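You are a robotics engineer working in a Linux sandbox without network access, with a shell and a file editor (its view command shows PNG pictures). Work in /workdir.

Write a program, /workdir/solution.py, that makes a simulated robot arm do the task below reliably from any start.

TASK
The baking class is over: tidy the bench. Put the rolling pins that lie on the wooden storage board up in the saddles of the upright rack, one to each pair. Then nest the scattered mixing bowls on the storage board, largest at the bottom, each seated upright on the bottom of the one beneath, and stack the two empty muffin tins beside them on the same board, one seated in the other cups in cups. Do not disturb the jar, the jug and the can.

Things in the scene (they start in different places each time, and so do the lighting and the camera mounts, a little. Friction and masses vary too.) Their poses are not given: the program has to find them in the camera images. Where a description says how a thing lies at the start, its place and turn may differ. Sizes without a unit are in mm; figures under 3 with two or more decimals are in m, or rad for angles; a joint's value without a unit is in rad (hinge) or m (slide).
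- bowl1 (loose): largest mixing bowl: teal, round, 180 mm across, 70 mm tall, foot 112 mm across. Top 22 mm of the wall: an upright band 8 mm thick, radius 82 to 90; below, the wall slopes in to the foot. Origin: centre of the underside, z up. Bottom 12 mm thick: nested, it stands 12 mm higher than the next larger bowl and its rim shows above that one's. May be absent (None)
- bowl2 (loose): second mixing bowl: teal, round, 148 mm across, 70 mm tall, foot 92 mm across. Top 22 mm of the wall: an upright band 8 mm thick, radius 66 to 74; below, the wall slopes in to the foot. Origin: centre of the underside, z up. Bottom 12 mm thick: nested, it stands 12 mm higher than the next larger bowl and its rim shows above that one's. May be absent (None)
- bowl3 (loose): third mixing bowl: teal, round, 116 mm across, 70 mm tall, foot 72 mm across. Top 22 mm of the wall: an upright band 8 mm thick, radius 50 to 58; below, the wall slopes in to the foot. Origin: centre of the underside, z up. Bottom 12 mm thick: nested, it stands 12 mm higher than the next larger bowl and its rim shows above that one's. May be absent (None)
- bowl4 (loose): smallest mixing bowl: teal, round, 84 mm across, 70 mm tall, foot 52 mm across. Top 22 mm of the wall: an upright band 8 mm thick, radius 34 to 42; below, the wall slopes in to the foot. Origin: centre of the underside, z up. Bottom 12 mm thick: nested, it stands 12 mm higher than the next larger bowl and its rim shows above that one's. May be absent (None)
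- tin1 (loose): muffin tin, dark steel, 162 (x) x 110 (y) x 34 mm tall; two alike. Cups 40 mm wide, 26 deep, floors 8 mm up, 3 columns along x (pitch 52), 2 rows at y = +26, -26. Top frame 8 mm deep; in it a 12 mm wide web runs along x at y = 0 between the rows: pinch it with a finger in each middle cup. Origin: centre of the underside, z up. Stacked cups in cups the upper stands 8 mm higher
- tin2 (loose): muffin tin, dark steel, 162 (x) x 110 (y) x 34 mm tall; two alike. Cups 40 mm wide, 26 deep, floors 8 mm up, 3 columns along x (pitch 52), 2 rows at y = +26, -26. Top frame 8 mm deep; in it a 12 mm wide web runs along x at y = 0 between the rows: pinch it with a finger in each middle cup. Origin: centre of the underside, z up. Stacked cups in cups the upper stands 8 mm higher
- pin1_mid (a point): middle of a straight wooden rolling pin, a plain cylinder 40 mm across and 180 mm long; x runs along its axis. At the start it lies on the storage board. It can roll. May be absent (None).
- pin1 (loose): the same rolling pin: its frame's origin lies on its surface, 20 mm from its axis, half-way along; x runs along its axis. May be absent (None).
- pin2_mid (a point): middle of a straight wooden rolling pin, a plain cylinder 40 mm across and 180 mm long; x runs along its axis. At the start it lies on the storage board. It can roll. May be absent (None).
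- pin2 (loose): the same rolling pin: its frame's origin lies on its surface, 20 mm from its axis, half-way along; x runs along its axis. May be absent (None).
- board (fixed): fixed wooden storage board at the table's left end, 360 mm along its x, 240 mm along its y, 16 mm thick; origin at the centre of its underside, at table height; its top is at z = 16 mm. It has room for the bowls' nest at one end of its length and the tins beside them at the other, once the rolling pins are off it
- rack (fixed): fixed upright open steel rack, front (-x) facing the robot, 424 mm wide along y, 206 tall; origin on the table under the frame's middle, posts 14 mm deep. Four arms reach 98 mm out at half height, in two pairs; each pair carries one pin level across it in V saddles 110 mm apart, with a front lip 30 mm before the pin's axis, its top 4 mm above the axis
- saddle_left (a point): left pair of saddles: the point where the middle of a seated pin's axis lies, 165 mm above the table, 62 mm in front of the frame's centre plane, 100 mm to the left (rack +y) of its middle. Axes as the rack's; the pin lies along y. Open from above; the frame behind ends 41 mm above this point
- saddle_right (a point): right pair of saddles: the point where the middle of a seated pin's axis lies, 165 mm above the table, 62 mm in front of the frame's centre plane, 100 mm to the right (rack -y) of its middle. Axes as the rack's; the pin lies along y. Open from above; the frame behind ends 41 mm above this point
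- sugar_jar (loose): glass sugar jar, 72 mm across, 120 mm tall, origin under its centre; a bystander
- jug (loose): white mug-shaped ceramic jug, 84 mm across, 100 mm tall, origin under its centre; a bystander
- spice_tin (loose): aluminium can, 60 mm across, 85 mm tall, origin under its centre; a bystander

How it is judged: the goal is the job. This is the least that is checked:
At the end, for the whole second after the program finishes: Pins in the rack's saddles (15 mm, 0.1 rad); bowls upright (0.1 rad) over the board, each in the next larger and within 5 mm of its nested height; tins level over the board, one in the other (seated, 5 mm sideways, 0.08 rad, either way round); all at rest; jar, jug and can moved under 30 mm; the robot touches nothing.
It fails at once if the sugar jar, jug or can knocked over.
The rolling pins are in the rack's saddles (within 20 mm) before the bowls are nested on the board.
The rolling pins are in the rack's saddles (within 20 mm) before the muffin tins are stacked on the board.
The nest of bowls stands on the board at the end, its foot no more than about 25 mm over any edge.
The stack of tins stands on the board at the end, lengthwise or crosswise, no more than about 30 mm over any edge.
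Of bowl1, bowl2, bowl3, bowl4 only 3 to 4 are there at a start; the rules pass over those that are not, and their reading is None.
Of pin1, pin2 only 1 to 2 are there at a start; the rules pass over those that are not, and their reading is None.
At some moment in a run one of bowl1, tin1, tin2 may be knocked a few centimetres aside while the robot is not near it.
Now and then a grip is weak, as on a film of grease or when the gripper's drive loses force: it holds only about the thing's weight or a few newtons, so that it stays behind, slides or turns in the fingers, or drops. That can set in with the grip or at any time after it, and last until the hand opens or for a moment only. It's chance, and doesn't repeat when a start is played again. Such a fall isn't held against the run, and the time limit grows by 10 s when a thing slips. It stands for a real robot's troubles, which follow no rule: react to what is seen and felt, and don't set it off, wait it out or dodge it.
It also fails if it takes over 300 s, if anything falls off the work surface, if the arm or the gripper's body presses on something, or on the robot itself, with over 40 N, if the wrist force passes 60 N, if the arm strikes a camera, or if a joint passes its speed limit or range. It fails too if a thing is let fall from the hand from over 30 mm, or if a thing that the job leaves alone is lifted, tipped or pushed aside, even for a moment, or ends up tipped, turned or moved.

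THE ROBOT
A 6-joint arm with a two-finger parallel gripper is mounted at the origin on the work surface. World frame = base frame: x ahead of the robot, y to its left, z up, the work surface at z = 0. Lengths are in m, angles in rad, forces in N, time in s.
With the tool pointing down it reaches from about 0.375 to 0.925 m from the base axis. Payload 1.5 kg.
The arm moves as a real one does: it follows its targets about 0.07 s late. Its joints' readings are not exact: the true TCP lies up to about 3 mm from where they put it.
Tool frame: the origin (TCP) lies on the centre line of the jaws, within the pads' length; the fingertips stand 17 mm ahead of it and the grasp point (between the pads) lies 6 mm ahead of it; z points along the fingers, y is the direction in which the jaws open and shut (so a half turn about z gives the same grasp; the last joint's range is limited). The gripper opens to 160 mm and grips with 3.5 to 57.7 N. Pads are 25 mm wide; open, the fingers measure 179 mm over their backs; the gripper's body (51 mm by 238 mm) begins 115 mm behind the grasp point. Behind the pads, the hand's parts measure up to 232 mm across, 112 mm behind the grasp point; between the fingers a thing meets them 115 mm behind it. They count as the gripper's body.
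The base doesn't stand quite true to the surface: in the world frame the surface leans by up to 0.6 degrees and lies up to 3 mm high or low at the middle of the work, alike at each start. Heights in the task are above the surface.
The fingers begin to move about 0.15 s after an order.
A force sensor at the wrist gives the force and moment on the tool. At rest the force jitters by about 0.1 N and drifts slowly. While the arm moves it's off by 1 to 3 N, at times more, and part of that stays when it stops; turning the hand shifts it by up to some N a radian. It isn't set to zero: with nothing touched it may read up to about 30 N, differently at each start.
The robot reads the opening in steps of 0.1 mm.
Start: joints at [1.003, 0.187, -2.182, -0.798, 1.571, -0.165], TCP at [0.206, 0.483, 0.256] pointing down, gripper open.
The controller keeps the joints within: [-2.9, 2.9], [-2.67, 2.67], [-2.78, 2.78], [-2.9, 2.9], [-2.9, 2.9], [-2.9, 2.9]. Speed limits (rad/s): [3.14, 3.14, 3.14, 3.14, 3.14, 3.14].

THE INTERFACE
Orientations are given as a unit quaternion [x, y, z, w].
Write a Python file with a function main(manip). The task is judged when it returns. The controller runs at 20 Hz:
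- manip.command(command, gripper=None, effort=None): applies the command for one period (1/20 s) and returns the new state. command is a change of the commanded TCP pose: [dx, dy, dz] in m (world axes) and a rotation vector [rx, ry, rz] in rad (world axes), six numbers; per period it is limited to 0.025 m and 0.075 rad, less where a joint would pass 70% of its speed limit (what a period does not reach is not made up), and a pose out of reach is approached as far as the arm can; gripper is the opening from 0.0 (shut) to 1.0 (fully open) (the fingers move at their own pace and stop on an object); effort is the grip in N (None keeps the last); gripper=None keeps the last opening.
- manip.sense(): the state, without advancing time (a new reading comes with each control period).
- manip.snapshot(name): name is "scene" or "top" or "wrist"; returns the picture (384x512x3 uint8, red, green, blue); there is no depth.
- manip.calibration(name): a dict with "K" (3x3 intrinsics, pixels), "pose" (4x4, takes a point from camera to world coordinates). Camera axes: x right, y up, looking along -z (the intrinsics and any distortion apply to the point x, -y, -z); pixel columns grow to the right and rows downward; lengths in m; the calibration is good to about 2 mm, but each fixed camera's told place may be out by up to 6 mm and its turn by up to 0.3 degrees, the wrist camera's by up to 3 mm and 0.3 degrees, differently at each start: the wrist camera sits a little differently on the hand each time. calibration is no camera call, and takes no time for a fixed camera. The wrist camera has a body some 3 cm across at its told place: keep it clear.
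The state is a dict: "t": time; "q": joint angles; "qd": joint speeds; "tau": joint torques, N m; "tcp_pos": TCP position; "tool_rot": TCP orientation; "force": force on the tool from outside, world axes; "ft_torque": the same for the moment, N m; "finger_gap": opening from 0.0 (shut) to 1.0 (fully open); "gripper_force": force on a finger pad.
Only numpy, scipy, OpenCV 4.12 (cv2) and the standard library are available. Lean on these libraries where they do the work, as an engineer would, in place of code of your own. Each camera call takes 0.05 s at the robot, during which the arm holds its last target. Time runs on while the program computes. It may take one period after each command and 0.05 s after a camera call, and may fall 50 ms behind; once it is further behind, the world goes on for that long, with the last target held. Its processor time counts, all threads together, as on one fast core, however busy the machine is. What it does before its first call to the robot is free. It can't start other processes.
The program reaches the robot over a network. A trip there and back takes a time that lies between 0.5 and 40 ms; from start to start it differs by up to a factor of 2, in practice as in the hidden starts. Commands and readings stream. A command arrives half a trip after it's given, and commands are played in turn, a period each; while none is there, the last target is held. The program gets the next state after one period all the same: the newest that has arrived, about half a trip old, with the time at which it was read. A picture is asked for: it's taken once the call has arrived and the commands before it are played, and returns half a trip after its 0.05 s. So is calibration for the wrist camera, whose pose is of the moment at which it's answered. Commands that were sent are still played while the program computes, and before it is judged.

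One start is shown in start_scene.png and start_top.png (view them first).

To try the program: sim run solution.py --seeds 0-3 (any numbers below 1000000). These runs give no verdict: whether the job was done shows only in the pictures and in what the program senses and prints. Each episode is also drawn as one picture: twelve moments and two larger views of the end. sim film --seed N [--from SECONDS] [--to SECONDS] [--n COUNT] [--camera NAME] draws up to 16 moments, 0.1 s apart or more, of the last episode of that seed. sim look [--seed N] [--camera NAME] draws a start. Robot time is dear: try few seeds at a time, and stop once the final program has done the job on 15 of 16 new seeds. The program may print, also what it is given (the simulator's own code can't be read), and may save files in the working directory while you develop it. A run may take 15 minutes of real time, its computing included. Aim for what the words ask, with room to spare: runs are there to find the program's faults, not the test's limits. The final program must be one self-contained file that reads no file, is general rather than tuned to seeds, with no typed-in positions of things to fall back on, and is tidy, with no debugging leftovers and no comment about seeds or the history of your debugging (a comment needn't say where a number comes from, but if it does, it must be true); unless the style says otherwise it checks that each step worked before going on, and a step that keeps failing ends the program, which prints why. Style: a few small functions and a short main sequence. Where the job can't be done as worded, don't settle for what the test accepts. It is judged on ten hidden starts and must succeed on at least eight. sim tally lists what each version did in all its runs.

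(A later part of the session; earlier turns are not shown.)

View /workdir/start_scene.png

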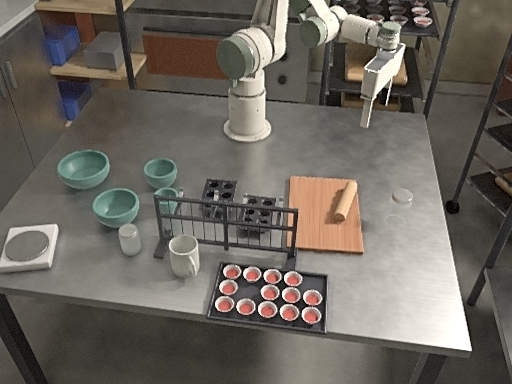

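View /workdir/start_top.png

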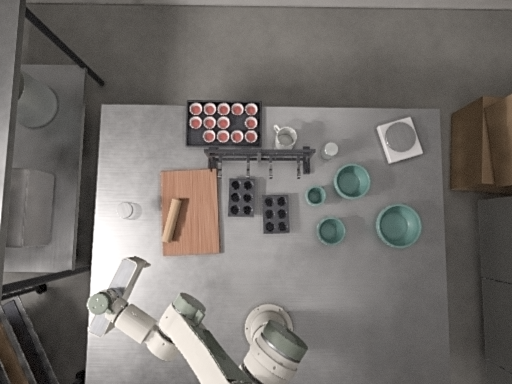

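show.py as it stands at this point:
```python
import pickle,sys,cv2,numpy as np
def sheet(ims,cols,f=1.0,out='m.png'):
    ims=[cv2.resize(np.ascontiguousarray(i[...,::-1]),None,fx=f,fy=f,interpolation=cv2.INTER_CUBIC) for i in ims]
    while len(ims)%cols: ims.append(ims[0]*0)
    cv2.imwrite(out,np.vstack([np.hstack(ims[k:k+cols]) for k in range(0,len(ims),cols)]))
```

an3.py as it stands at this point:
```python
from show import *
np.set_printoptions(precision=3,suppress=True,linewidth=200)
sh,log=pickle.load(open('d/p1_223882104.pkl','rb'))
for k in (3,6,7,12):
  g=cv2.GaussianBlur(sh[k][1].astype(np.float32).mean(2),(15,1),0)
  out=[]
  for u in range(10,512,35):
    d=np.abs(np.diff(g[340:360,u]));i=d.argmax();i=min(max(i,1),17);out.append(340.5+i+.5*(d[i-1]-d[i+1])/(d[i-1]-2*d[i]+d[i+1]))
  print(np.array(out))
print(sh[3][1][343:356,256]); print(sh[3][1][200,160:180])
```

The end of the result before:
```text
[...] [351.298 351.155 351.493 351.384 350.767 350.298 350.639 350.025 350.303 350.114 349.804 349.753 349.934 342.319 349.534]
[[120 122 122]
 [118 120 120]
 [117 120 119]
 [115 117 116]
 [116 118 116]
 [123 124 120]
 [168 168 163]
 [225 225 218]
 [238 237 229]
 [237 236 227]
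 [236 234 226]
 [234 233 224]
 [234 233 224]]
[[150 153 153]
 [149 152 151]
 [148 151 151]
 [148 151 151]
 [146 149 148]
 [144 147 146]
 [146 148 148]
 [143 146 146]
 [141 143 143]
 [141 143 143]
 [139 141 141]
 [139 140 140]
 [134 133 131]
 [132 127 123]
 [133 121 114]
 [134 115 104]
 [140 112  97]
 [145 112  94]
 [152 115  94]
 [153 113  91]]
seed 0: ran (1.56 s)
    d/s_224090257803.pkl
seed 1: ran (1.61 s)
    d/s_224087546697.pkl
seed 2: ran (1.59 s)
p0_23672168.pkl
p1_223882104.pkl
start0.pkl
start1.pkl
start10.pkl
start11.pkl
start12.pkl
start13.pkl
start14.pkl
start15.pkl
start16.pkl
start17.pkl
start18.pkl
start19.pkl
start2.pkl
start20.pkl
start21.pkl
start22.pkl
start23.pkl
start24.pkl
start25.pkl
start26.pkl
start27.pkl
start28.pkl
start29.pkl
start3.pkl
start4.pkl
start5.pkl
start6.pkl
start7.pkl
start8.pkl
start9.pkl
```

```bash
cd /workdir; cat > an4.py <<'E'
from show import *
sh,log=pickle.load(open('d/p1_223882104.pkl','rb'))
ims=[sh[3][1]]+[pickle.load(open(f'd/start{s}.pkl','rb'))['top'][0][90:282,110:366].repeat(2,0).repeat(2,1) for s in (7,15,14,22)]
out=[]
for im in ims:
    f=im.astype(np.float32); med=np.median((f/(f.mean(2,keepdims=True)+1)).reshape(-1,3),0); f=f/med; print(med)
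    r,g,b=f.transpose(2,0,1); l=f.mean(2)+10
    ch=[(r-b)/l*300,(g-b)/(np.maximum(r-b,0)+10)*300*(r-b>.15*l),(g-b-.35*(r-b))/l*1000+60]
    out+=[im]+[np.clip(c,0,255).astype(np.uint8)[...,None].repeat(3,2) for c in ch]
sheet(out,4,.95)
E
python3 an4.py
```

View /workdir/m.png

```text
[0.985972   1.         0.99038464]
[1.         0.9905661  0.98780483]
[1.0053836  0.9875776  0.98876405]
[1.00625    0.9755502  0.99609375]
[0.99270076 0.98057395 1.0058309 ]
```

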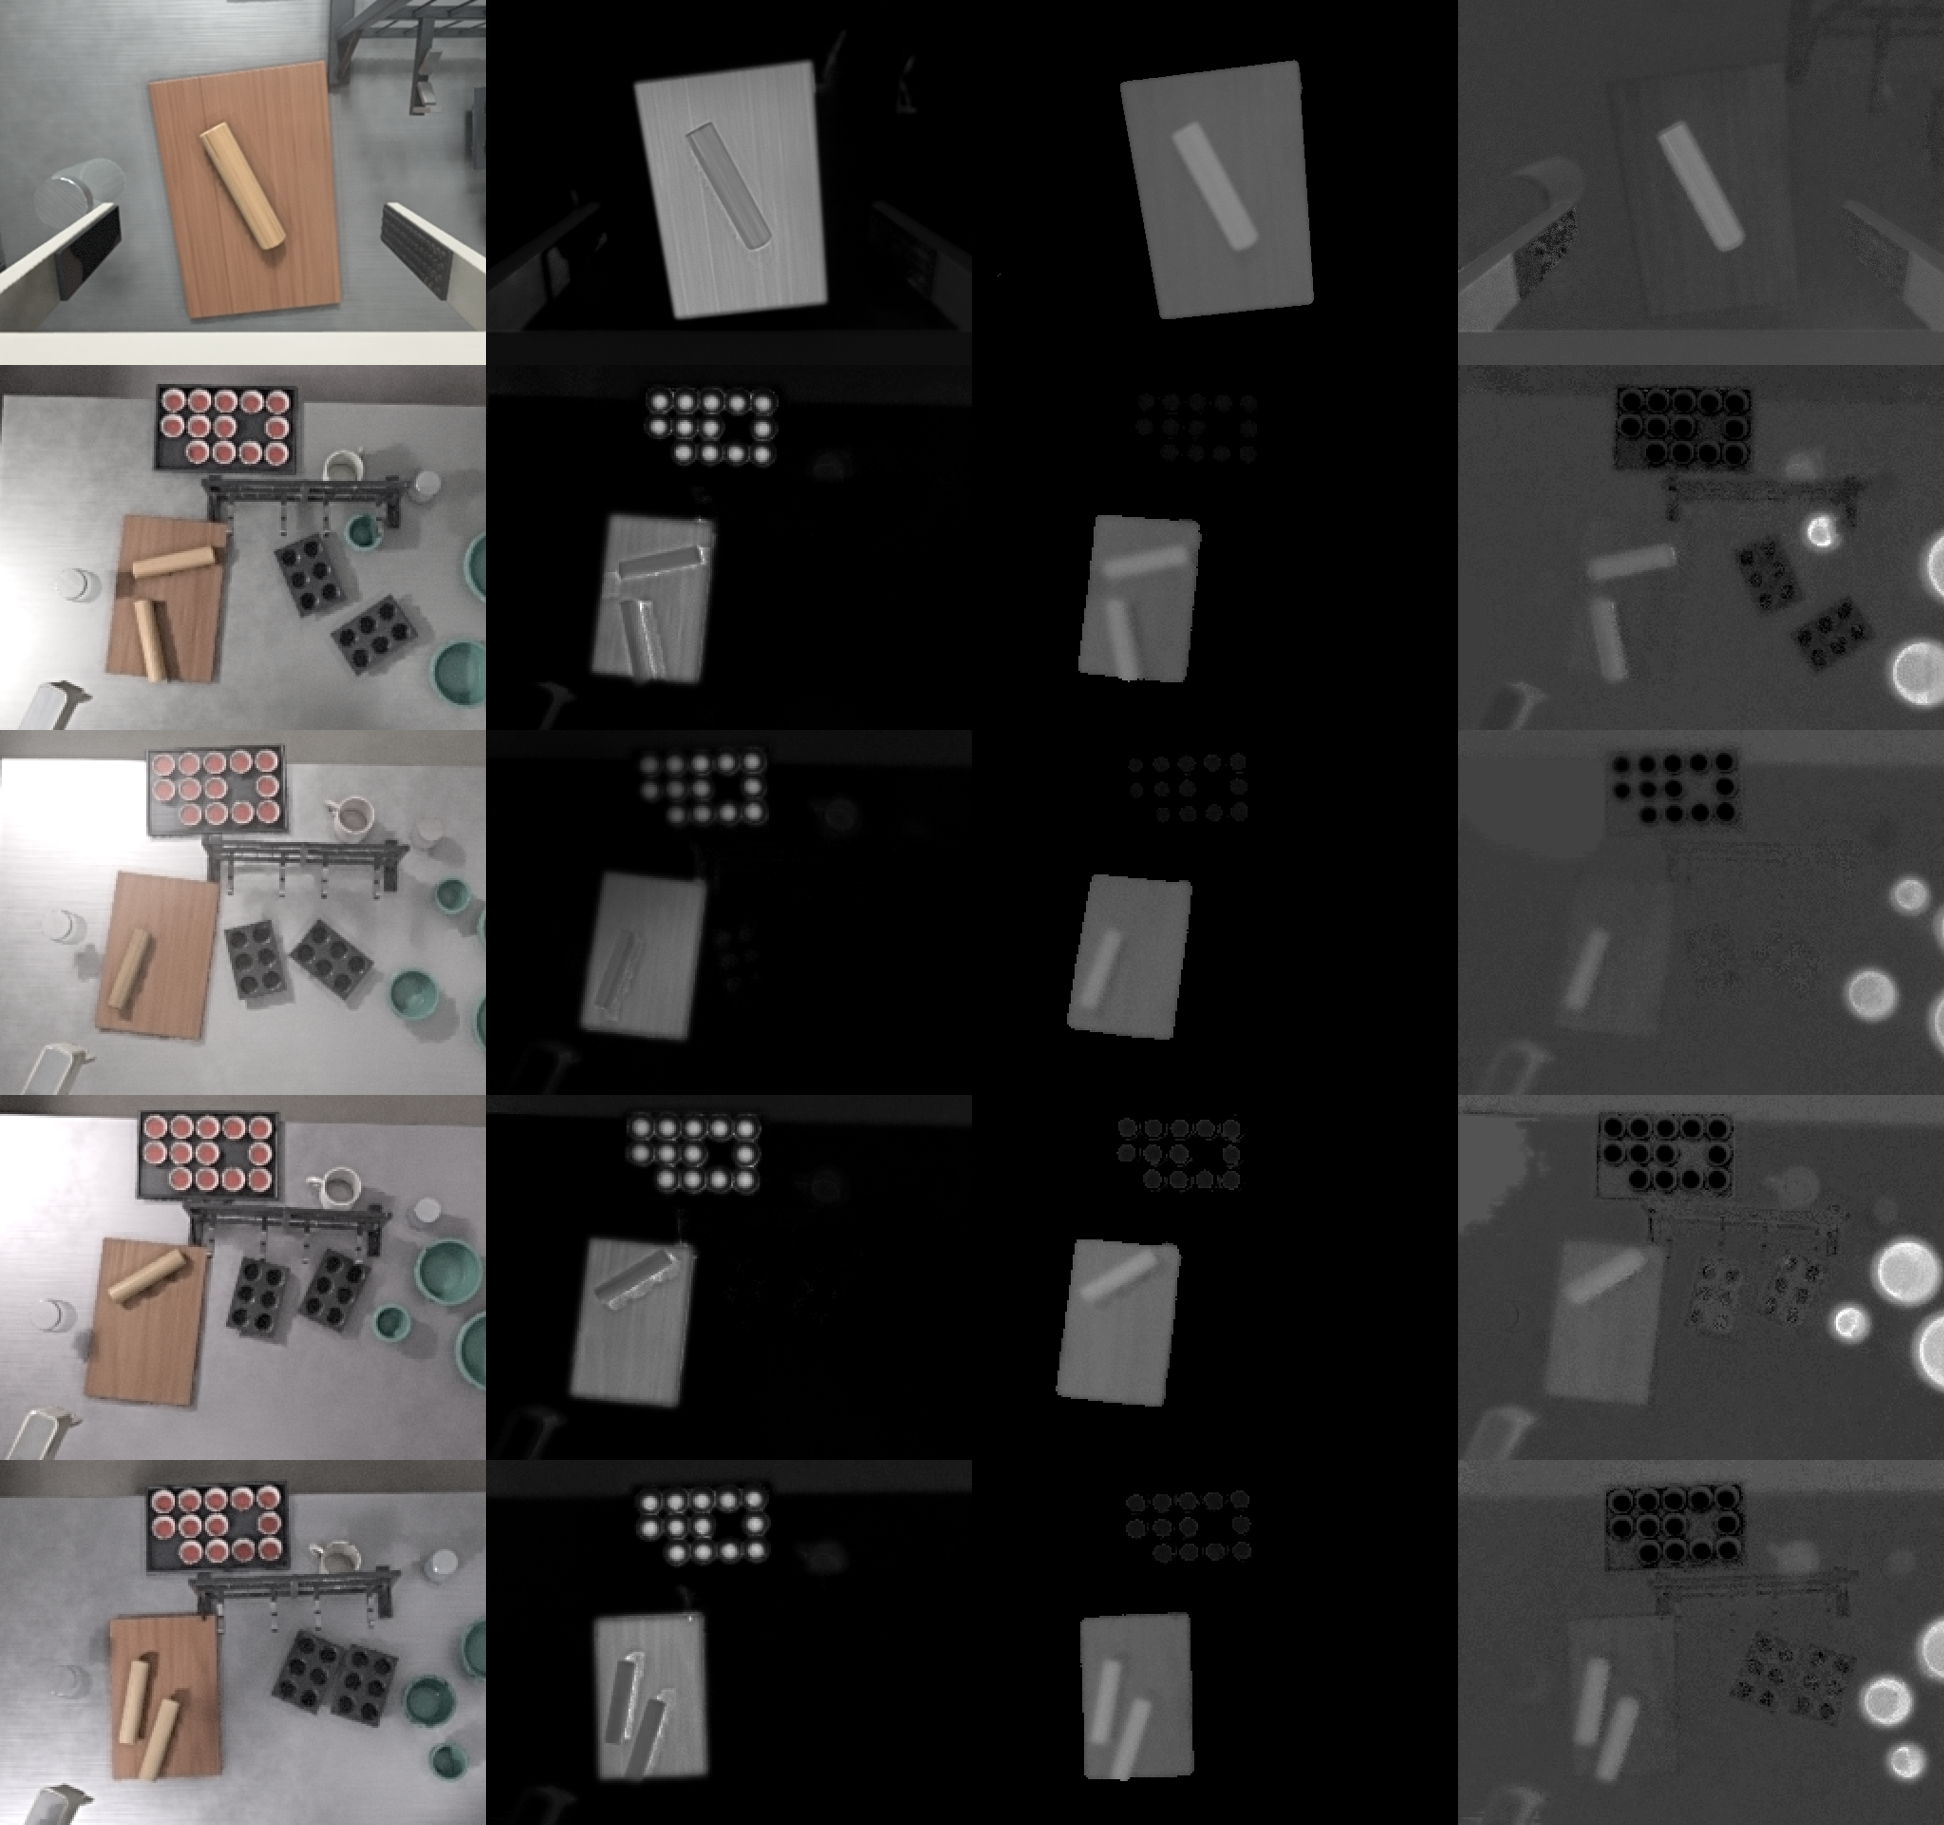

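```bash
cd /workdir; cat > vis.py <<'E'
from dataclasses import dataclass, replace
from itertools import product

import cv2
import numpy as np
from scipy.spatial.transform import Rotation

cv2.setNumThreads(1)
PI = np.pi

# ---------------------------------------------------------------- models of the things


def turn(yaw):
    c, s = np.cos(yaw), np.sin(yaw)
    return np.array([[c, -s], [s, c]])


def wrap(angle, period=2 * PI):
    return (angle + period / 2) % period - period / 2


def circle(radius, top, low, count, x=0.0, y=0.0):
    """Outline samples, a row each: x, y, outward normal, heights of the upper and lower edge."""
    a = np.arange(count) * 2 * PI / count
    c, s = np.cos(a), np.sin(a)
    return np.c_[x + radius * c, y + radius * s, c, s, np.full(count, top), np.full(count, low)]


def rectangle(hx, hy, top, low, step, x=0.0, y=0.0):
    def along(h):
        n = max(round(2 * h / step), 1)
        return (np.arange(n) + 0.5) * 2 * h / n - h
    return np.array([(x + u, y + s * hy, 0, s, top, low) for s in (-1, 1) for u in along(hx)]
                    + [(x + s * hx, y + u, s, 0, top, low) for s in (-1, 1) for u in along(hy)])


def pin_outline():
    rows = rectangle(0.090, 0.020, 0.020, 0.020, 0.004)
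    bulge = np.sqrt(np.maximum(0.020 ** 2 - rows[:, 1] ** 2, 0))
    rows[:, 4] += bulge
    rows[:, 5] -= bulge
    return rows


def rack_outline():
    parts = [rectangle(0.007, 0.212, 0.206, 0.194, 0.008)]
    for y in ARMS:
        arm = rectangle(0.045, 0.006, 0.136, 0.126, 0.004, -0.053, y)
        parts.append(arm[arm[:, 2] <= 0])
    for y in (-0.204, 0.204):
        foot = rectangle(0.060, 0.015, 0.012, 0.0, 0.006, 0, y)
        parts.append(foot[abs(foot[:, 0]) > 0.02])
    return np.vstack(parts)


@dataclass(frozen=True, eq=False)
class Kind:
    name: str
    outline: np.ndarray
    colour: str          # the image channel in which the inside of the outline stands out
    period: float        # turn after which it looks the same; 0 if round
    solids: list         # rounded boxes: x, y, half x, half y, corner radius, bottom, top
    radius: float = 0.0


ARMS = (-0.155, -0.045, 0.045, 0.155)
CUPS = list(product((-0.052, 0, 0.052), (-0.026, 0.026)))
BOWLS = [Kind(f"bowl{i + 1}", circle(r, 0.070, 0.048, 120), "teal", 0, [(0, 0, r, r, r, 0, 0.070)], r)
         for i, r in enumerate((0.090, 0.074, 0.058, 0.042))]
TIN = Kind("tin", np.vstack([circle(0.020, 0.034, 0.034, 28, *c) for c in CUPS]
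                            + [rectangle(0.081, 0.055, 0.034, 0.026, 0.008)]),
           "dark", PI, [(0, 0, 0.081, 0.055, 0, 0, 0.034)])
PIN = Kind("pin", pin_outline(), "beech", PI, [(0, 0, 0.090, 0.020, 0, 0, 0.040)])
BOARD = Kind("board", rectangle(0.180, 0.120, 0.016, 0.0, 0.008), "wood", PI, [(0, 0, 0.180, 0.120, 0, 0, 0.016)])
RACK = Kind("rack", rack_outline(), "dark", 2 * PI,
            [(0, 0, 0.008, 0.212, 0, 0, 0.206)] + [(-0.049, y, 0.049, 0.006, 0, 0.122, 0.170) for y in ARMS]
            + [(0, y, 0.060, 0.016, 0, 0, 0.045) for y in (-0.204, 0.204)])
CAN = Kind("can", circle(0.030, 0.085, 0.085, 40), "any", 0, [(0, 0, 0.035, 0.035, 0.035, 0, 0.085)])
JAR = Kind("jar", circle(0.036, 0.120, 0.120, 40), "any", 0, [(0, 0, 0.040, 0.040, 0.040, 0, 0.120)])


@dataclass(eq=False)
class Thing:
    kind: Kind
    pos: np.ndarray      # centre of the underside
    yaw: float = 0.0
    score: float = 0.0   # share of the outline that the picture confirmed

    def at(self, x, y, z=0.0):
        return self.pos + np.r_[turn(self.yaw) @ (x, y), z]

    def silhouette(self, eye):
        """World points and normals of the outline as it shows from eye."""
        rows, rot = self.kind.outline, turn(self.yaw)
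        xy, normals = rows[:, :2] @ rot.T + self.pos[:2], rows[:, 2:4] @ rot.T
        side_shows = np.sum((eye[:2] - xy) * normals, axis=1) > 0
        return np.c_[xy, self.pos[2] + np.where(side_shows, rows[:, 5], rows[:, 4])], normals


# ---------------------------------------------------------------- vision


class View:
    """A picture, its camera and the channels in which the things stand out."""

    def __init__(self, image, K, pose):
        self.K, self.rot, self.eye = np.asarray(K), pose[:3, :3], pose[:3, 3]
        self.valid = np.ones(image.shape[:2], np.float32)
        rgb = image.astype(np.float32)
        few = rgb[::6, ::6].reshape(-1, 3) + 1
        tint = few / few.mean(axis=1, keepdims=True)
        grey = np.ptp(tint, axis=1) < 0.15
        r, g, b = cv2.split(rgb / np.median(tint[grey], axis=0))
        light = (r + g + b) / 3 + 10
        warm = r - b > 0.15 * light
        hue = ((g - b) / np.maximum(r - b, 1))[warm]
        hue = hue[(hue > 0.2) & (hue < 0.52)]
        board_hue = np.median(hue) if hue.size > 1500 else 0.4
        self.channels = {
            "teal": np.maximum(g - r, 0) / 50,
            "wood": np.maximum(r - b, 0) / 70,
            "beech": np.maximum(g - b - board_hue * (r - b) - 2 * np.maximum(g - r, 0), 0) / 15,
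            "dark": -np.log(light) * 1.5,
            "any": np.log(light) * 6,
        }

    def project(self, points):
        p = (points - self.eye) @ self.rot
        return (p[..., :2] * (1, -1) / -p[..., 2:] * np.diag(self.K)[:2] + self.K[:2, 2]).astype(np.float32)

    def sample(self, colour, points):
        """Channel values at a 2-D array of world points, and whether each is in plain sight."""
        uv = self.project(points)
        return (cv2.remap(self.channels[colour], uv, None, cv2.INTER_LINEAR, borderMode=cv2.BORDER_REPLICATE),
                cv2.remap(self.valid, uv, None, cv2.INTER_LINEAR) > 0.99)

    def hide(self, points):
        """Mark the convex hull of these world points as blocking the view."""
        cv2.fillConvexPoly(self.valid, cv2.convexHull(self.project(points).astype(np.int32)), 0)


def search(view, thing, reach, yaws=None, cell=0.004, count=1):
    """Best places within reach (x, y) of a guess: match outline normals to the gradients of a plan view."""
    kind = thing.kind
    size = np.hypot(*kind.outline[:, :2].T).max()
    pad = int(size / cell) + 6
    xs, ys = (thing.pos[i] + cell * np.arange(-pad - int(reach[i] / cell), pad + int(reach[i] / cell) + 1) for i in (0, 1))
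    level = thing.pos[2] + kind.outline[:, 4].max()
    plan, seen = view.sample(kind.colour, np.stack(np.broadcast_arrays(xs[:, None], ys, level), axis=-1))
    gx, gy = np.gradient(cv2.GaussianBlur(plan, (0, 0), 0.7))
    gain = cv2.erode(seen.astype(np.uint8), np.ones((3, 3))) / (np.hypot(gx, gy) + 0.06)
    gx, gy = gx * gain, gy * gain
    if yaws is None:
        yaws = np.arange(0, kind.period, 1.6 * cell / size) if kind.period else [0.0]
    scores = []
    for yaw in yaws:
        points, normals = replace(thing, yaw=yaw).silhouette(view.eye)
        flat = view.eye[:2] + (points - view.eye)[:, :2] * ((level - view.eye[2]) / (points[:, 2:] - view.eye[2]))
        cells = np.clip(np.rint((flat - thing.pos[:2]) / cell).astype(int) + pad, 0, 2 * pad)
        kernel = np.zeros((2 * pad + 1, 2 * pad + 1, 2), np.float32)
        np.add.at(kernel, tuple(cells.T), -normals / len(normals))
        scores.append(cv2.matchTemplate(np.dstack([gx, gy]), kernel, cv2.TM_CCORR))
    best, which = np.max(scores, axis=0), np.argmax(scores, axis=0)
    found = []
    for _ in range(count):
        i, j = np.unravel_index(best.argmax(), best.shape)
        found.append(Thing(kind, np.array([xs[i + pad], ys[j + pad], thing.pos[2]]), yaws[which[i, j]], best[i, j]))
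        cv2.circle(best, (int(j), int(i)), int(0.03 / cell), -1, -1)
    return found


def refine(view, thing, free_height=True):
    """Fit the outline to the nearest edges by robust least squares."""
    thing = replace(thing, pos=thing.pos.copy())
    pixel = np.linalg.norm(view.eye - thing.pos) / view.K[0, 0]
    steps = np.linspace(-1, 1, 33)
    for span in np.maximum((0.008, 0.005, 0.003, 0.003), 2.5 * pixel):
        points, normals = thing.silhouette(view.eye)
        across = points[:, None] + span * steps[:, None] * np.c_[normals, 0 * points[:, 0]][:, None]
        values, seen = view.sample(thing.kind.colour, across)
        seen = seen.all(axis=1)
        values = cv2.GaussianBlur(values, (0, 1), 0.8 * pixel / span * 16)
        slope = -np.gradient(values, axis=1) * pixel / span * 16
        edge = np.maximum(slope - 0.6 * slope.max(axis=1, keepdims=True), 0) + 1e-9
        offset = span * (edge @ steps) / edge.sum(axis=1)
        strong = seen & (slope.max(axis=1) > 0.04)
        arm, ray = points[:, :2] - thing.pos[:2], points - view.eye
        A = np.c_[normals, -np.sum(normals * ray[:, :2], axis=1) / ray[:, 2] * free_height,
                  (arm[:, 0] * normals[:, 1] - arm[:, 1] * normals[:, 0]) * (thing.kind.period > 0)]
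        change = np.zeros(4)
        for scale in (span, span / 2, pixel, pixel, pixel):
            weighted = A.T * strong / (1 + ((offset - A @ change) / scale) ** 2) ** 2
            change = np.linalg.solve(weighted @ A + np.diag([0.1, 0.1, 0.02, 1e-4]), weighted @ offset)
        thing.pos += change[:3]
        thing.yaw += change[3]
    agrees = strong & (abs(offset - A @ change) < max(1.2 * pixel, 0.0015))
    thing.score = agrees.sum() / max(seen.sum(), 0.5 * len(seen))
    return thing
E
cat > t1.py <<'E'
from vis import *
from show import *
import time
np.set_printoptions(precision=3,suppress=True,linewidth=200)
def draw(im,v,things,f=3,col=(255,255,0)):
    im=cv2.resize(im,None,fx=f,fy=f,interpolation=cv2.INTER_CUBIC)
    for t in things:
        for u in v.project(t.silhouette(v.eye)[0]): cv2.circle(im,tuple(np.rint((u+.5)*f-.5).astype(int).tolist()),1 if f>2 else 0,col,-1)
    return im
if __name__=='__main__':
  out=[]
  for s in range(30):
    d=pickle.load(open(f'd/start{s}.pkl','rb'));im,c=d['top'];t0=time.process_time();v=View(im,c['K'],c['pose'])
    C=np.array([.55,0,0.]);ts=[]
    def f(k,n,C=C,reach=(.25,.65),yaws=None):
        r=[(t.score,refine(v,t,False)) for t in search(v,Thing(k,C),reach,yaws,count=n)]
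        print(' ',k.name,'; '.join('%.2f %.2f (%.3f %.3f %.2f)'%(a,t.score,*t.pos[:2],t.yaw) for a,t in r));return [t for a,t in r]
    print(s)
    ts+=f(BOARD,2,yaws=np.arange(-.4,.41,.04))[:1];ts+=f(RACK,2,np.array([.7,0,0]),(.15,.3),np.arange(-.2,.21,.03))[:1]
    ts+=f(TIN,4,np.array([.5,0,0]),(.17,.5))[:2];ts+=[t for t in f(PIN,3,C+[0,0,.016]) if t.score>.6]
    for b in BOWLS: ts+=[t for t in f(b,2) if t.score>.6]
    print(time.process_time()-t0)
    out.append(draw(im,v,ts,2)[240:560,220:900])
  sheet(out[:15],3);sheet(out[15:],3,out='m2.png')
E
python3 t1.py > t1.txt; head -60 t1.txt
```

View /workdir/m.png

```text
0
  board 0.68 0.97 (0.495 0.344 -0.12); 0.40 0.59 (0.470 0.347 -0.12)
  rack 0.30 0.64 (0.730 0.046 -0.05); 0.27 0.52 (0.687 0.049 0.03)
  tin 0.78 0.87 (0.556 -0.031 0.33); 0.74 0.81 (0.504 0.134 0.10); 0.50 0.67 (0.480 0.108 1.66); 0.47 0.59 (0.537 -0.064 1.87)
  pin 0.25 0.35 (0.595 0.318 2.79); 0.19 0.29 (0.627 0.306 2.79); 0.18 0.28 (0.566 0.328 2.79)
  bowl1 0.60 1.00 (0.388 -0.369 0.00); 0.29 0.38 (0.523 -0.482 0.00)
  bowl2 0.59 1.00 (0.512 -0.497 0.00); 0.34 0.54 (0.387 -0.386 0.00)
  bowl3 0.60 1.00 (0.573 -0.283 0.00); 0.37 0.53 (0.512 -0.514 0.00)
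  bowl4 0.58 1.00 (0.432 -0.195 0.00); 0.36 0.49 (0.515 -0.531 0.00)
4.600638727
1
  board 0.70 1.00 (0.478 0.372 0.11); 0.40 0.56 (0.450 0.369 0.11)
  rack 0.28 0.62 (0.693 0.049 0.01); 0.21 0.36 (0.721 0.202 0.08)
  tin 0.70 0.86 (0.458 -0.054 1.94); 0.67 0.88 (0.588 -0.006 1.71); 0.50 0.65 (0.427 -0.038 0.36); 0.46 0.66 (0.447 -0.087 0.39)
  pin 0.38 0.70 (0.498 0.373 0.45); 0.29 0.50 (0.530 0.388 0.40); 0.28 0.50 (0.472 0.364 0.40)
  bowl1 0.62 1.00 (0.633 -0.286 0.00); 0.30 0.41 (0.485 -0.417 0.00)
  bowl2 0.62 1.00 (0.497 -0.433 0.00); 0.31 0.48 (0.627 -0.301 0.00)
  bowl3 0.62 1.00 (0.350 -0.229 0.00); 0.35 0.52 (0.483 -0.444 0.00)
  bowl4 0.58 1.00 (0.481 -0.228 0.00); 0.34 0.47 (0.465 -0.448 0.00)
3.7805708419999995
2
  board 0.69 1.00 (0.489 0.350 -0.00); 0.39 0.56 (0.462 0.350 -0.00)
  rack 0.30 0.62 (0.717 0.045 0.02); 0.27 0.60 (0.751 0.049 0.08)
  tin 0.77 0.89 (0.468 -0.030 3.05); 0.73 0.79 (0.475 0.123 0.01); 0.49 0.67 (0.439 -0.054 1.46); 0.48 0.65 (0.492 -0.058 1.47)
  pin 0.25 0.44 (0.426 0.321 0.32); 0.20 0.34 (0.398 0.312 0.32); 0.19 0.33 (0.454 0.330 0.32)
  bowl1 0.62 1.00 (0.627 -0.369 0.00); 0.32 0.38 (0.400 -0.381 0.00)
  bowl2 0.61 1.00 (0.413 -0.396 0.00); 0.34 0.50 (0.629 -0.387 0.00)
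  bowl3 0.62 1.00 (0.445 -0.188 0.00); 0.36 0.52 (0.411 -0.414 0.00)
  bowl4 0.59 1.00 (0.598 -0.167 0.00); 0.34 0.42 (0.414 -0.430 0.00)
3.764089612000001
3
  board 0.63 1.00 (0.496 0.335 0.03); 0.37 0.56 (0.470 0.334 0.03)
  rack 0.44 0.66 (0.707 0.045 0.03); 0.34 0.58 (0.677 0.044 0.02)
  tin 0.72 0.87 (0.434 0.019 3.00); 0.70 0.88 (0.426 -0.112 0.11); 0.57 0.73 (0.456 -0.011 1.43); 0.52 0.72 (0.449 -0.084 1.68)
  pin 0.58 1.00 (0.469 0.332 2.72); 0.43 0.68 (0.499 0.318 2.72); 0.42 0.70 (0.443 0.343 2.72)
  bowl1 0.64 1.00 (0.336 -0.355 0.00); 0.32 0.42 (0.518 -0.452 0.00)
  bowl2 0.63 1.00 (0.515 -0.471 0.00); 0.35 0.51 (0.334 -0.373 0.00)
  bowl3 0.62 1.00 (0.593 -0.234 0.00); 0.36 0.47 (0.332 -0.390 0.00)
  bowl4 0.36 0.54 (0.601 -0.250 0.00); 0.36 0.47 (0.514 -0.505 0.00)
3.760251657999998
4
  board 0.66 1.00 (0.497 0.353 -0.10); 0.37 0.56 (0.526 0.350 -0.10)
  rack 0.36 0.67 (0.701 0.042 -0.01); 0.27 0.64 (0.719 0.036 -0.10)
  tin 0.79 0.91 (0.434 -0.078 2.89); 0.76 0.82 (0.503 0.086 3.16); 0.52 0.67 (0.402 -0.096 1.32); 0.51 0.61 (0.529 0.068 1.58)
  pin 0.51 0.95 (0.558 0.278 3.09); 0.39 0.69 (0.586 0.276 3.09); 0.37 0.66 (0.526 0.279 3.09)
  bowl1 0.62 1.00 (0.622 -0.296 0.00); 0.30 0.39 (0.320 -0.389 0.00)
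  bowl2 0.63 1.00 (0.328 -0.408 0.00); 0.36 0.57 (0.625 -0.312 0.00)
  bowl3 0.62 1.00 (0.440 -0.263 0.00); 0.35 0.53 (0.326 -0.425 0.00)
  bowl4 0.38 0.50 (0.440 -0.280 0.00); 0.36 0.46 (0.329 -0.441 0.00)
3.807332634999998
5
  board 0.66 1.00 (0.494 0.358 -0.06); 0.38 0.56 (0.466 0.360 -0.06)
  rack 0.26 0.64 (0.697 0.037 -0.05); 0.23 0.36 (0.853 0.018 0.02)
  tin 0.79 0.83 (0.434 -0.012 2.36); 0.76 0.88 (0.568 0.087 1.74); 0.52 0.60 (0.398 -0.011 0.78); 0.51 0.63 (0.435 -0.048 0.79)
  pin 0.65 1.00 (0.544 0.364 0.56); 0.48 0.70 (0.519 0.349 0.56); 0.48 0.71 (0.568 0.379 0.56)
  bowl1 0.66 1.00 (0.389 -0.347 0.00); 0.25 1.00 (0.389 -0.342 0.00)
  bowl2 0.38 0.56 (0.380 -0.361 0.00); 0.31 0.47 (0.397 -0.362 0.00)
  bowl3 0.64 1.00 (0.630 -0.287 0.00); 0.39 0.42 (0.373 -0.377 0.00)
  bowl4 0.63 1.00 (0.504 -0.209 0.00); 0.34 0.53 (0.618 -0.300 0.00)
3.7561447769999994
```

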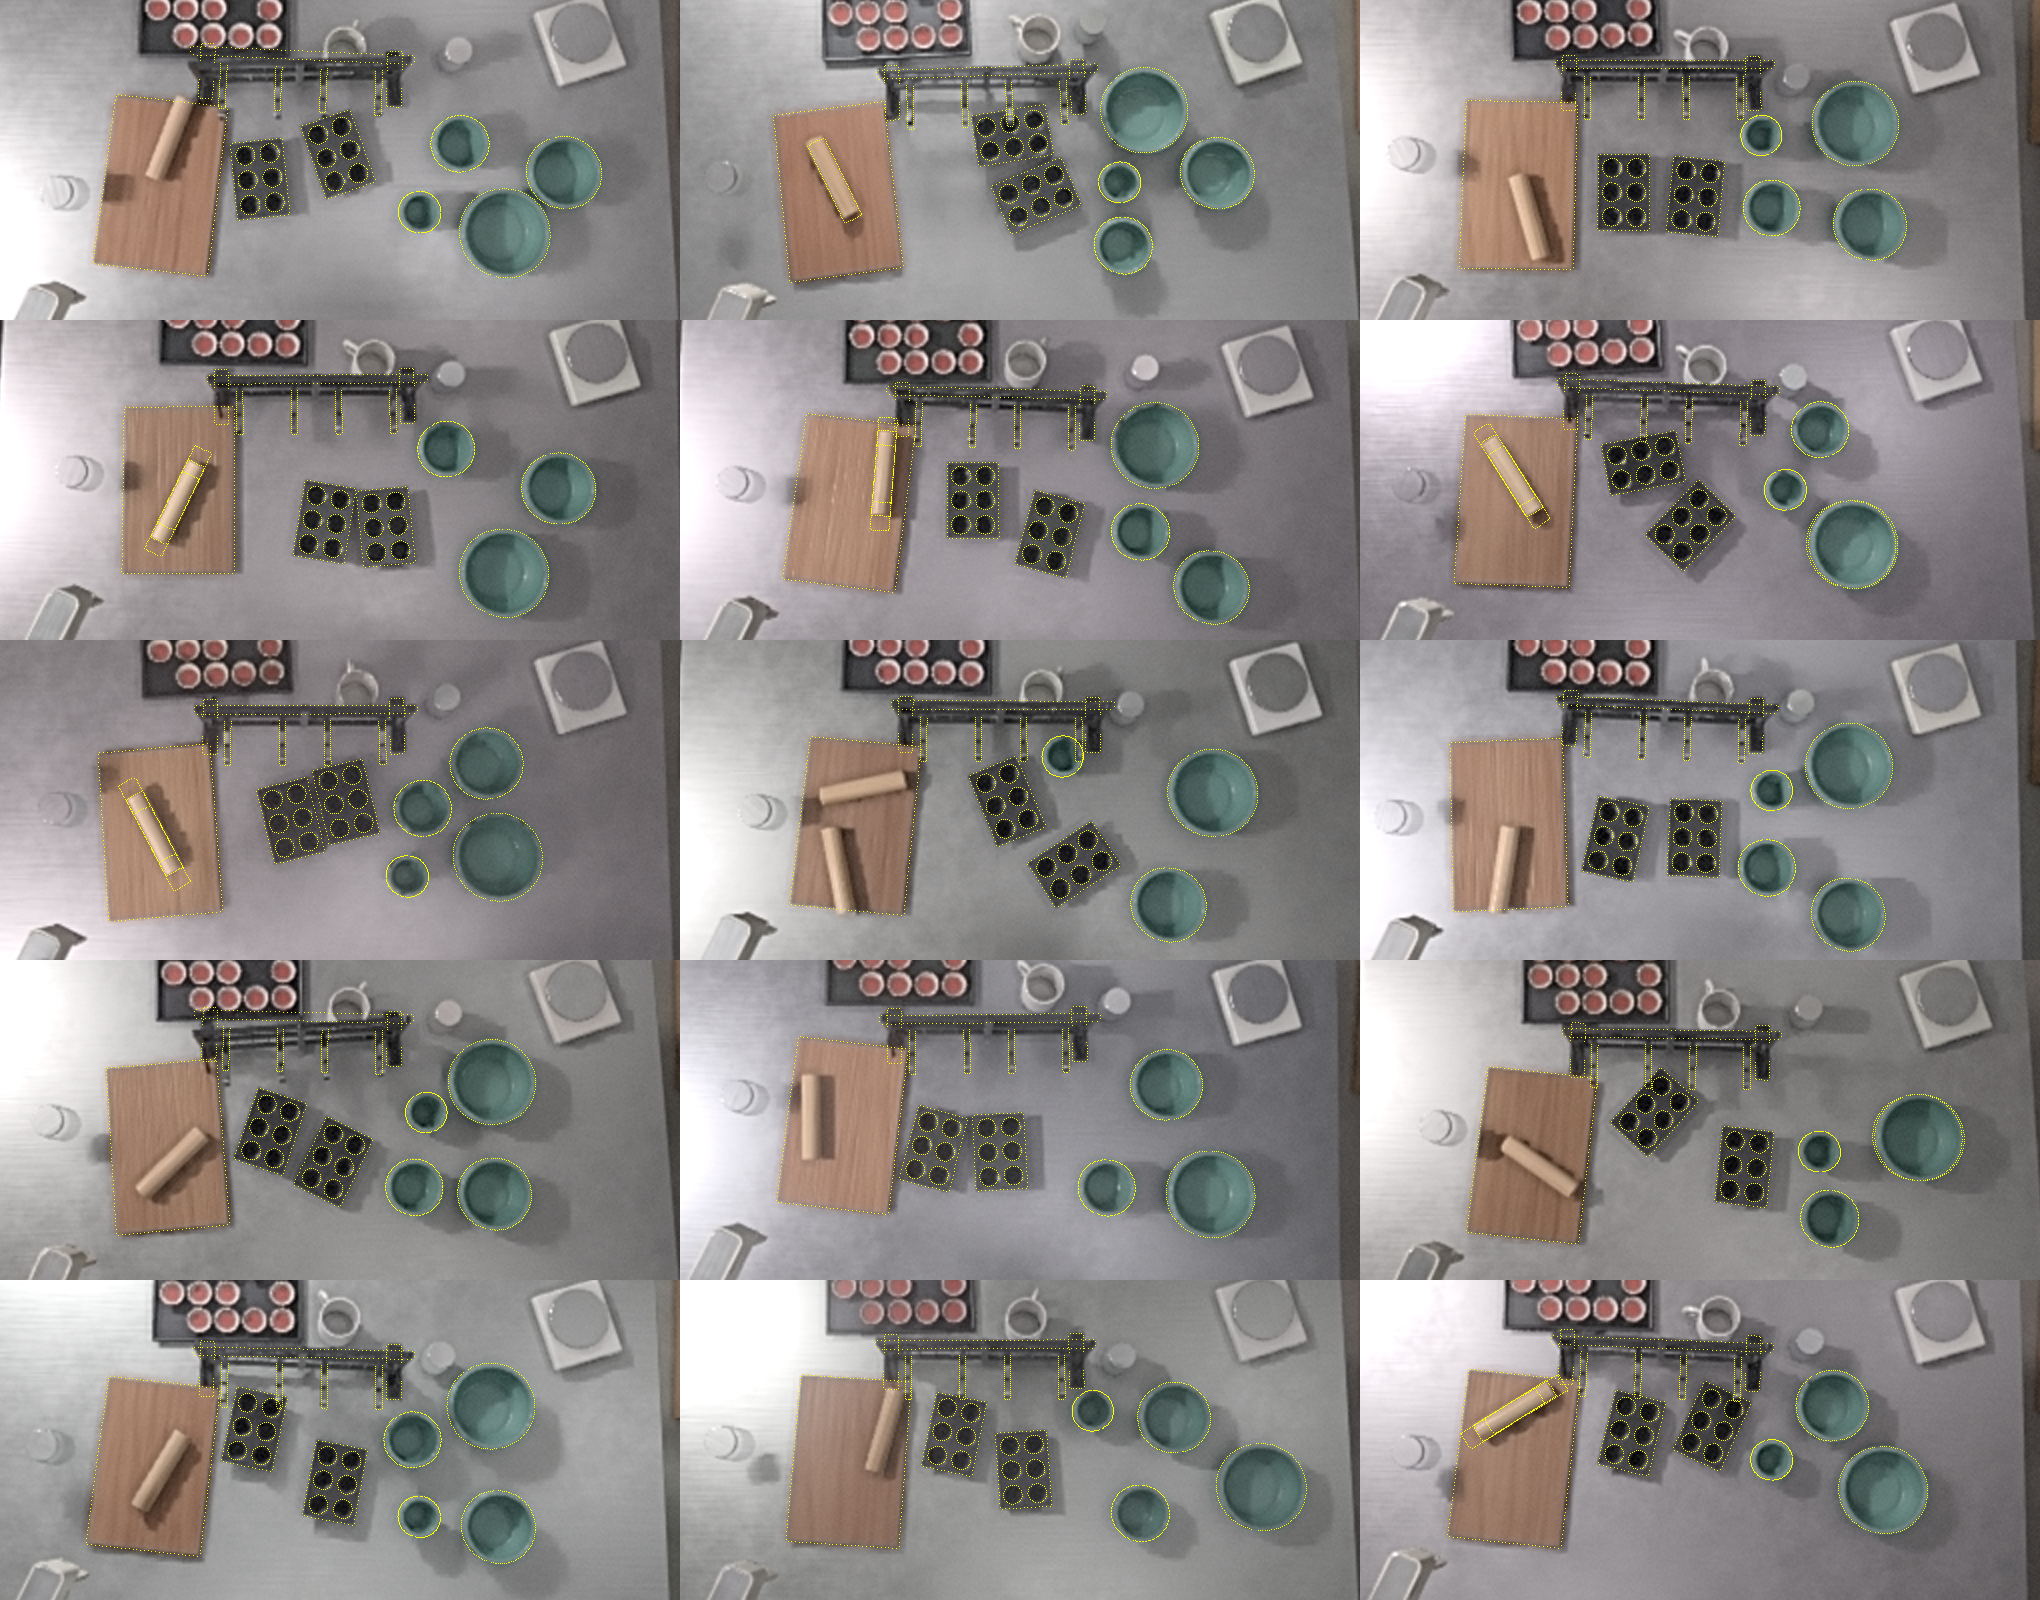

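```bash
cd /workdir; cat > t2.py <<'E'
from t1 import *
for s in range(30):
    d=pickle.load(open(f'd/start{s}.pkl','rb'));im,c=d['top'];v=View(im,c['K'],c['pose'])
    b=refine(v,search(v,Thing(BOARD,np.array([.5,.35,0])),(.05,.05),np.arange(-.2,.21,.04))[0],False)
    o=[]
    for n in ('top','wrist'):
        im,c=d[n];v=View(im,c['K'],c['pose'])
        rgb=im.astype(np.float32);few = rgb[::6, ::6].reshape(-1, 3) + 1
        tint = few / few.mean(axis=1, keepdims=True);grey = np.ptp(tint, axis=1) < 0.15
        r,g,bl=cv2.split(rgb / np.median(tint[grey], axis=0))
        v.channels['h']=(g-bl)/np.maximum(r-bl,1);v.channels['s']=r-bl
        P=np.array([[b.at(x,y,.016) for x in np.linspace(-.165,.165,50)] for y in np.linspace(-.105,.105,40)])
        h,ok=v.sample('h',P);sa,_=v.sample('s',P);ok&=sa>25
        o+=[np.percentile(h[ok],[10,50,80,97]),np.median(sa[ok]).round()] if ok.any() else []
    print(s,b.pos[:2],round(b.yaw,2),*o)
E
python3 t2.py; grep rack t1.txt; python3 - <<'E'
import re,numpy as np
for k in ['tin','bowl1','bowl2','bowl3','bowl4']:
    P=[]
    for l in open('/workdir/t1.txt'):
        if l.strip().startswith(k):
            m=re.findall(r'([\d.]+) ([\d.]+) \(([-\d.]+) ([-\d.]+)',l)[:2 if k=='tin' else 1]
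            P+=[list(map(float,x)) for x in m if float(x[1])>.65]
    P=np.array(P);print(k,len(P),P.min(0),P.max(0))
E
```

```text
0 [0.495 0.344] -0.12 [0.362 0.375 0.384 0.457] 55.0 [0.376 0.386 0.393 0.405] 66.0
1 [0.478 0.372] 0.11 [0.312 0.321 0.331 0.461] 57.0 [0.338 0.35  0.358 0.474] 64.0
2 [0.489 0.35 ] -0.0 [0.403 0.413 0.424 0.51 ] 57.0 [0.413 0.427 0.438 0.606] 70.0
3 [0.496 0.335] 0.03 [0.432 0.446 0.459 0.596] 45.0 [0.45  0.465 0.5   0.698] 55.0
4 [0.497 0.353] -0.1 [0.408 0.421 0.43  0.539] 54.0 [0.445 0.457 0.463 0.476] 66.0
5 [0.494 0.358] -0.06 [0.425 0.447 0.464 0.627] 49.0 [0.455 0.474 0.485 0.498] 55.0
6 [0.475 0.346] 0.1 [0.43  0.446 0.461 0.541] 51.0 [0.465 0.478 0.494 0.586] 45.0
7 [0.484 0.335] -0.07 [0.345 0.362 0.426 0.488] 47.0 [0.361 0.377 0.486 0.601] 59.0
8 [0.479 0.359] 0.07 [0.365 0.378 0.391 0.465] 55.0 [0.408 0.419 0.506 0.575] 65.0
9 [0.503 0.345] 0.06 [0.361 0.375 0.387 0.437] 49.0 [0.383 0.394 0.419 0.48 ] 61.0
10 [0.499 0.344] -0.09 [0.353 0.377 0.387 0.497] 55.0 [0.394 0.401 0.412 0.607] 75.0
11 [0.465 0.348] -0.11 [0.38  0.393 0.405 0.483] 50.0 [0.397 0.409 0.42  0.509] 64.0
12 [0.485 0.365] -0.1 [0.325 0.336 0.348 0.425] 53.0 [0.345 0.357 0.369 0.443] 55.0
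13 [0.502 0.349] -0.08 [0.322 0.337 0.349 0.439] 42.0 [0.339 0.349 0.357 0.363] 57.0
14 [0.472 0.363] -0.08 [0.4   0.413 0.426 0.558] 47.0 [0.419 0.43  0.439 0.448] 55.0
15 [0.488 0.363] -0.11 [0.345 0.362 0.375 0.488] 43.0 [0.386 0.397 0.442 0.523] 54.0
16 [0.481 0.341] -0.04 [0.338 0.347 0.417 0.501] 56.0 [0.337 0.351 0.474 0.492] 63.0
17 [0.488 0.346] -0.03 [0.383 0.412 0.468 0.536] 41.0 [0.415 0.425 0.437 0.553] 51.0
18 [0.484 0.36 ] -0.1 [0.391 0.402 0.413 0.554] 54.0 [0.399 0.41  0.418 0.425] 75.0
19 [0.491 0.359] 0.04 [0.326 0.339 0.348 0.448] 45.0 [0.366 0.377 0.387 0.395] 69.0
20 [0.477 0.342] 0.01 [0.36  0.372 0.385 0.523] 48.0 [0.393 0.405 0.485 0.579] 61.0
21 [0.501 0.361] -0.1 [0.359 0.376 0.408 0.484] 43.0 [0.39  0.405 0.488 0.535] 66.0
22 [0.481 0.34 ] 0.03 [0.337 0.353 0.431 0.528] 50.0 [0.364 0.393 0.542 0.566] 32.0
23 [0.493 0.351] -0.09 [0.432 0.445 0.458 0.592] 47.0 [0.45  0.462 0.474 0.569] 57.0
24 [0.475 0.354] 0.01 [0.409 0.425 0.488 0.596] 49.0 [0.426 0.442 0.561 0.594] 62.0
25 [0.467 0.333] -0.03 [0.405 0.425 0.446 0.518] 48.0 [0.446 0.463 0.502 0.556] 63.0
26 [0.479 0.343] 0.04 [0.41  0.425 0.471 0.55 ] 49.0 [0.421 0.434 0.508 0.604] 67.0
27 [0.492 0.339] -0.04 [0.337 0.35  0.421 0.503] 56.0 [0.358 0.374 0.501 0.522] 63.0
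28 [0.458 0.398] -0.11 [0.392 0.406 0.499 0.565] 51.0 [0.413 0.429 0.557 0.644] 61.0
29 [0.469 0.349] -0.05 [0.398 0.408 0.435 0.492] 55.0 [0.422 0.435 0.504 0.579] 72.0
  rack 0.30 0.64 (0.730 0.046 -0.05); 0.27 0.52 (0.687 0.049 0.03)
  rack 0.28 0.62 (0.693 0.049 0.01); 0.21 0.36 (0.721 0.202 0.08)
  rack 0.30 0.62 (0.717 0.045 0.02); 0.27 0.60 (0.751 0.049 0.08)
  rack 0.44 0.66 (0.707 0.045 0.03); 0.34 0.58 (0.677 0.044 0.02)
  rack 0.36 0.67 (0.701 0.042 -0.01); 0.27 0.64 (0.719 0.036 -0.10)
  rack 0.26 0.64 (0.697 0.037 -0.05); 0.23 0.36 (0.853 0.018 0.02)
  rack 0.43 0.72 (0.707 0.040 0.01); 0.26 0.53 (0.678 0.039 0.01)
  rack 0.31 0.67 (0.711 0.035 0.03); 0.29 0.62 (0.681 0.035 0.01)
  rack 0.42 0.76 (0.710 0.033 -0.01); 0.32 0.69 (0.730 0.030 -0.06)
  rack 0.33 0.64 (0.737 0.047 -0.05); 0.28 0.64 (0.715 0.050 0.04)
  rack 0.37 0.67 (0.705 0.036 0.04); 0.26 0.57 (0.726 0.030 -0.06)
  rack 0.33 0.64 (0.691 0.048 -0.02); 0.27 0.57 (0.662 0.048 -0.04)
  rack 0.28 0.63 (0.694 0.052 -0.01); 0.22 0.52 (0.728 0.050 -0.03)
  rack 0.35 0.68 (0.717 0.055 -0.00); 0.25 0.55 (0.745 0.052 -0.05)
  rack 0.37 0.70 (0.693 0.055 -0.01); 0.31 0.60 (0.729 0.053 -0.02)
  rack 0.45 0.75 (0.706 0.038 -0.01); 0.30 0.58 (0.736 0.036 -0.03)
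  rack 0.32 0.65 (0.698 0.026 0.06); 0.28 0.53 (0.669 0.024 0.04)
  rack 0.32 0.66 (0.694 0.045 0.01); 0.28 0.59 (0.718 0.042 -0.04)
  rack 0.25 0.60 (0.712 0.045 0.01); 0.22 0.45 (0.606 0.160 -0.13)
  rack 0.42 0.70 (0.716 0.040 0.03); 0.28 0.58 (0.688 0.039 0.01)
  rack 0.49 0.72 (0.703 0.026 0.05); 0.34 0.55 (0.674 0.024 0.05)
  rack 0.40 0.68 (0.714 0.057 -0.03); 0.27 0.62 (0.687 0.058 -0.03)
  rack 0.24 0.55 (0.738 0.048 0.04); 0.21 0.59 (0.704 0.048 0.04)
  rack 0.37 0.69 (0.708 0.045 -0.03); 0.35 0.65 (0.679 0.045 -0.04)
  rack 0.34 0.71 (0.698 0.052 -0.02); 0.27 0.63 (0.725 0.051 -0.01)
  rack 0.37 0.66 (0.691 0.034 0.04); 0.28 0.53 (0.727 0.036 0.03)
  rack 0.31 0.62 (0.699 0.043 -0.02); 0.25 0.57 (0.734 0.042 -0.01)
  rack 0.35 0.58 (0.684 0.042 -0.04); 0.34 0.73 (0.714 0.042 -0.02)
  rack 0.36 0.75 (0.669 0.137 0.05); 0.24 0.45 (0.742 0.138 0.01)
  rack 0.33 0.69 (0.698 0.031 -0.01); 0.21 0.43 (0.569 -0.107 0.08)
tin 60 [ 0.61   0.75   0.413 -0.172] [0.81  1.    0.588 0.188]
bowl1 30 [ 0.53   0.97   0.335 -0.522] [ 0.66   1.     0.649 -0.284]
bowl2 27 [ 0.53   1.     0.307 -0.497] [ 0.63   1.     0.651 -0.271]
bowl3 26 [ 0.52   1.     0.327 -0.287] [ 0.64   1.     0.63  -0.126]
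bowl4 27 [ 0.49   0.99   0.33  -0.296] [ 0.63   1.     0.659 -0.079]
```

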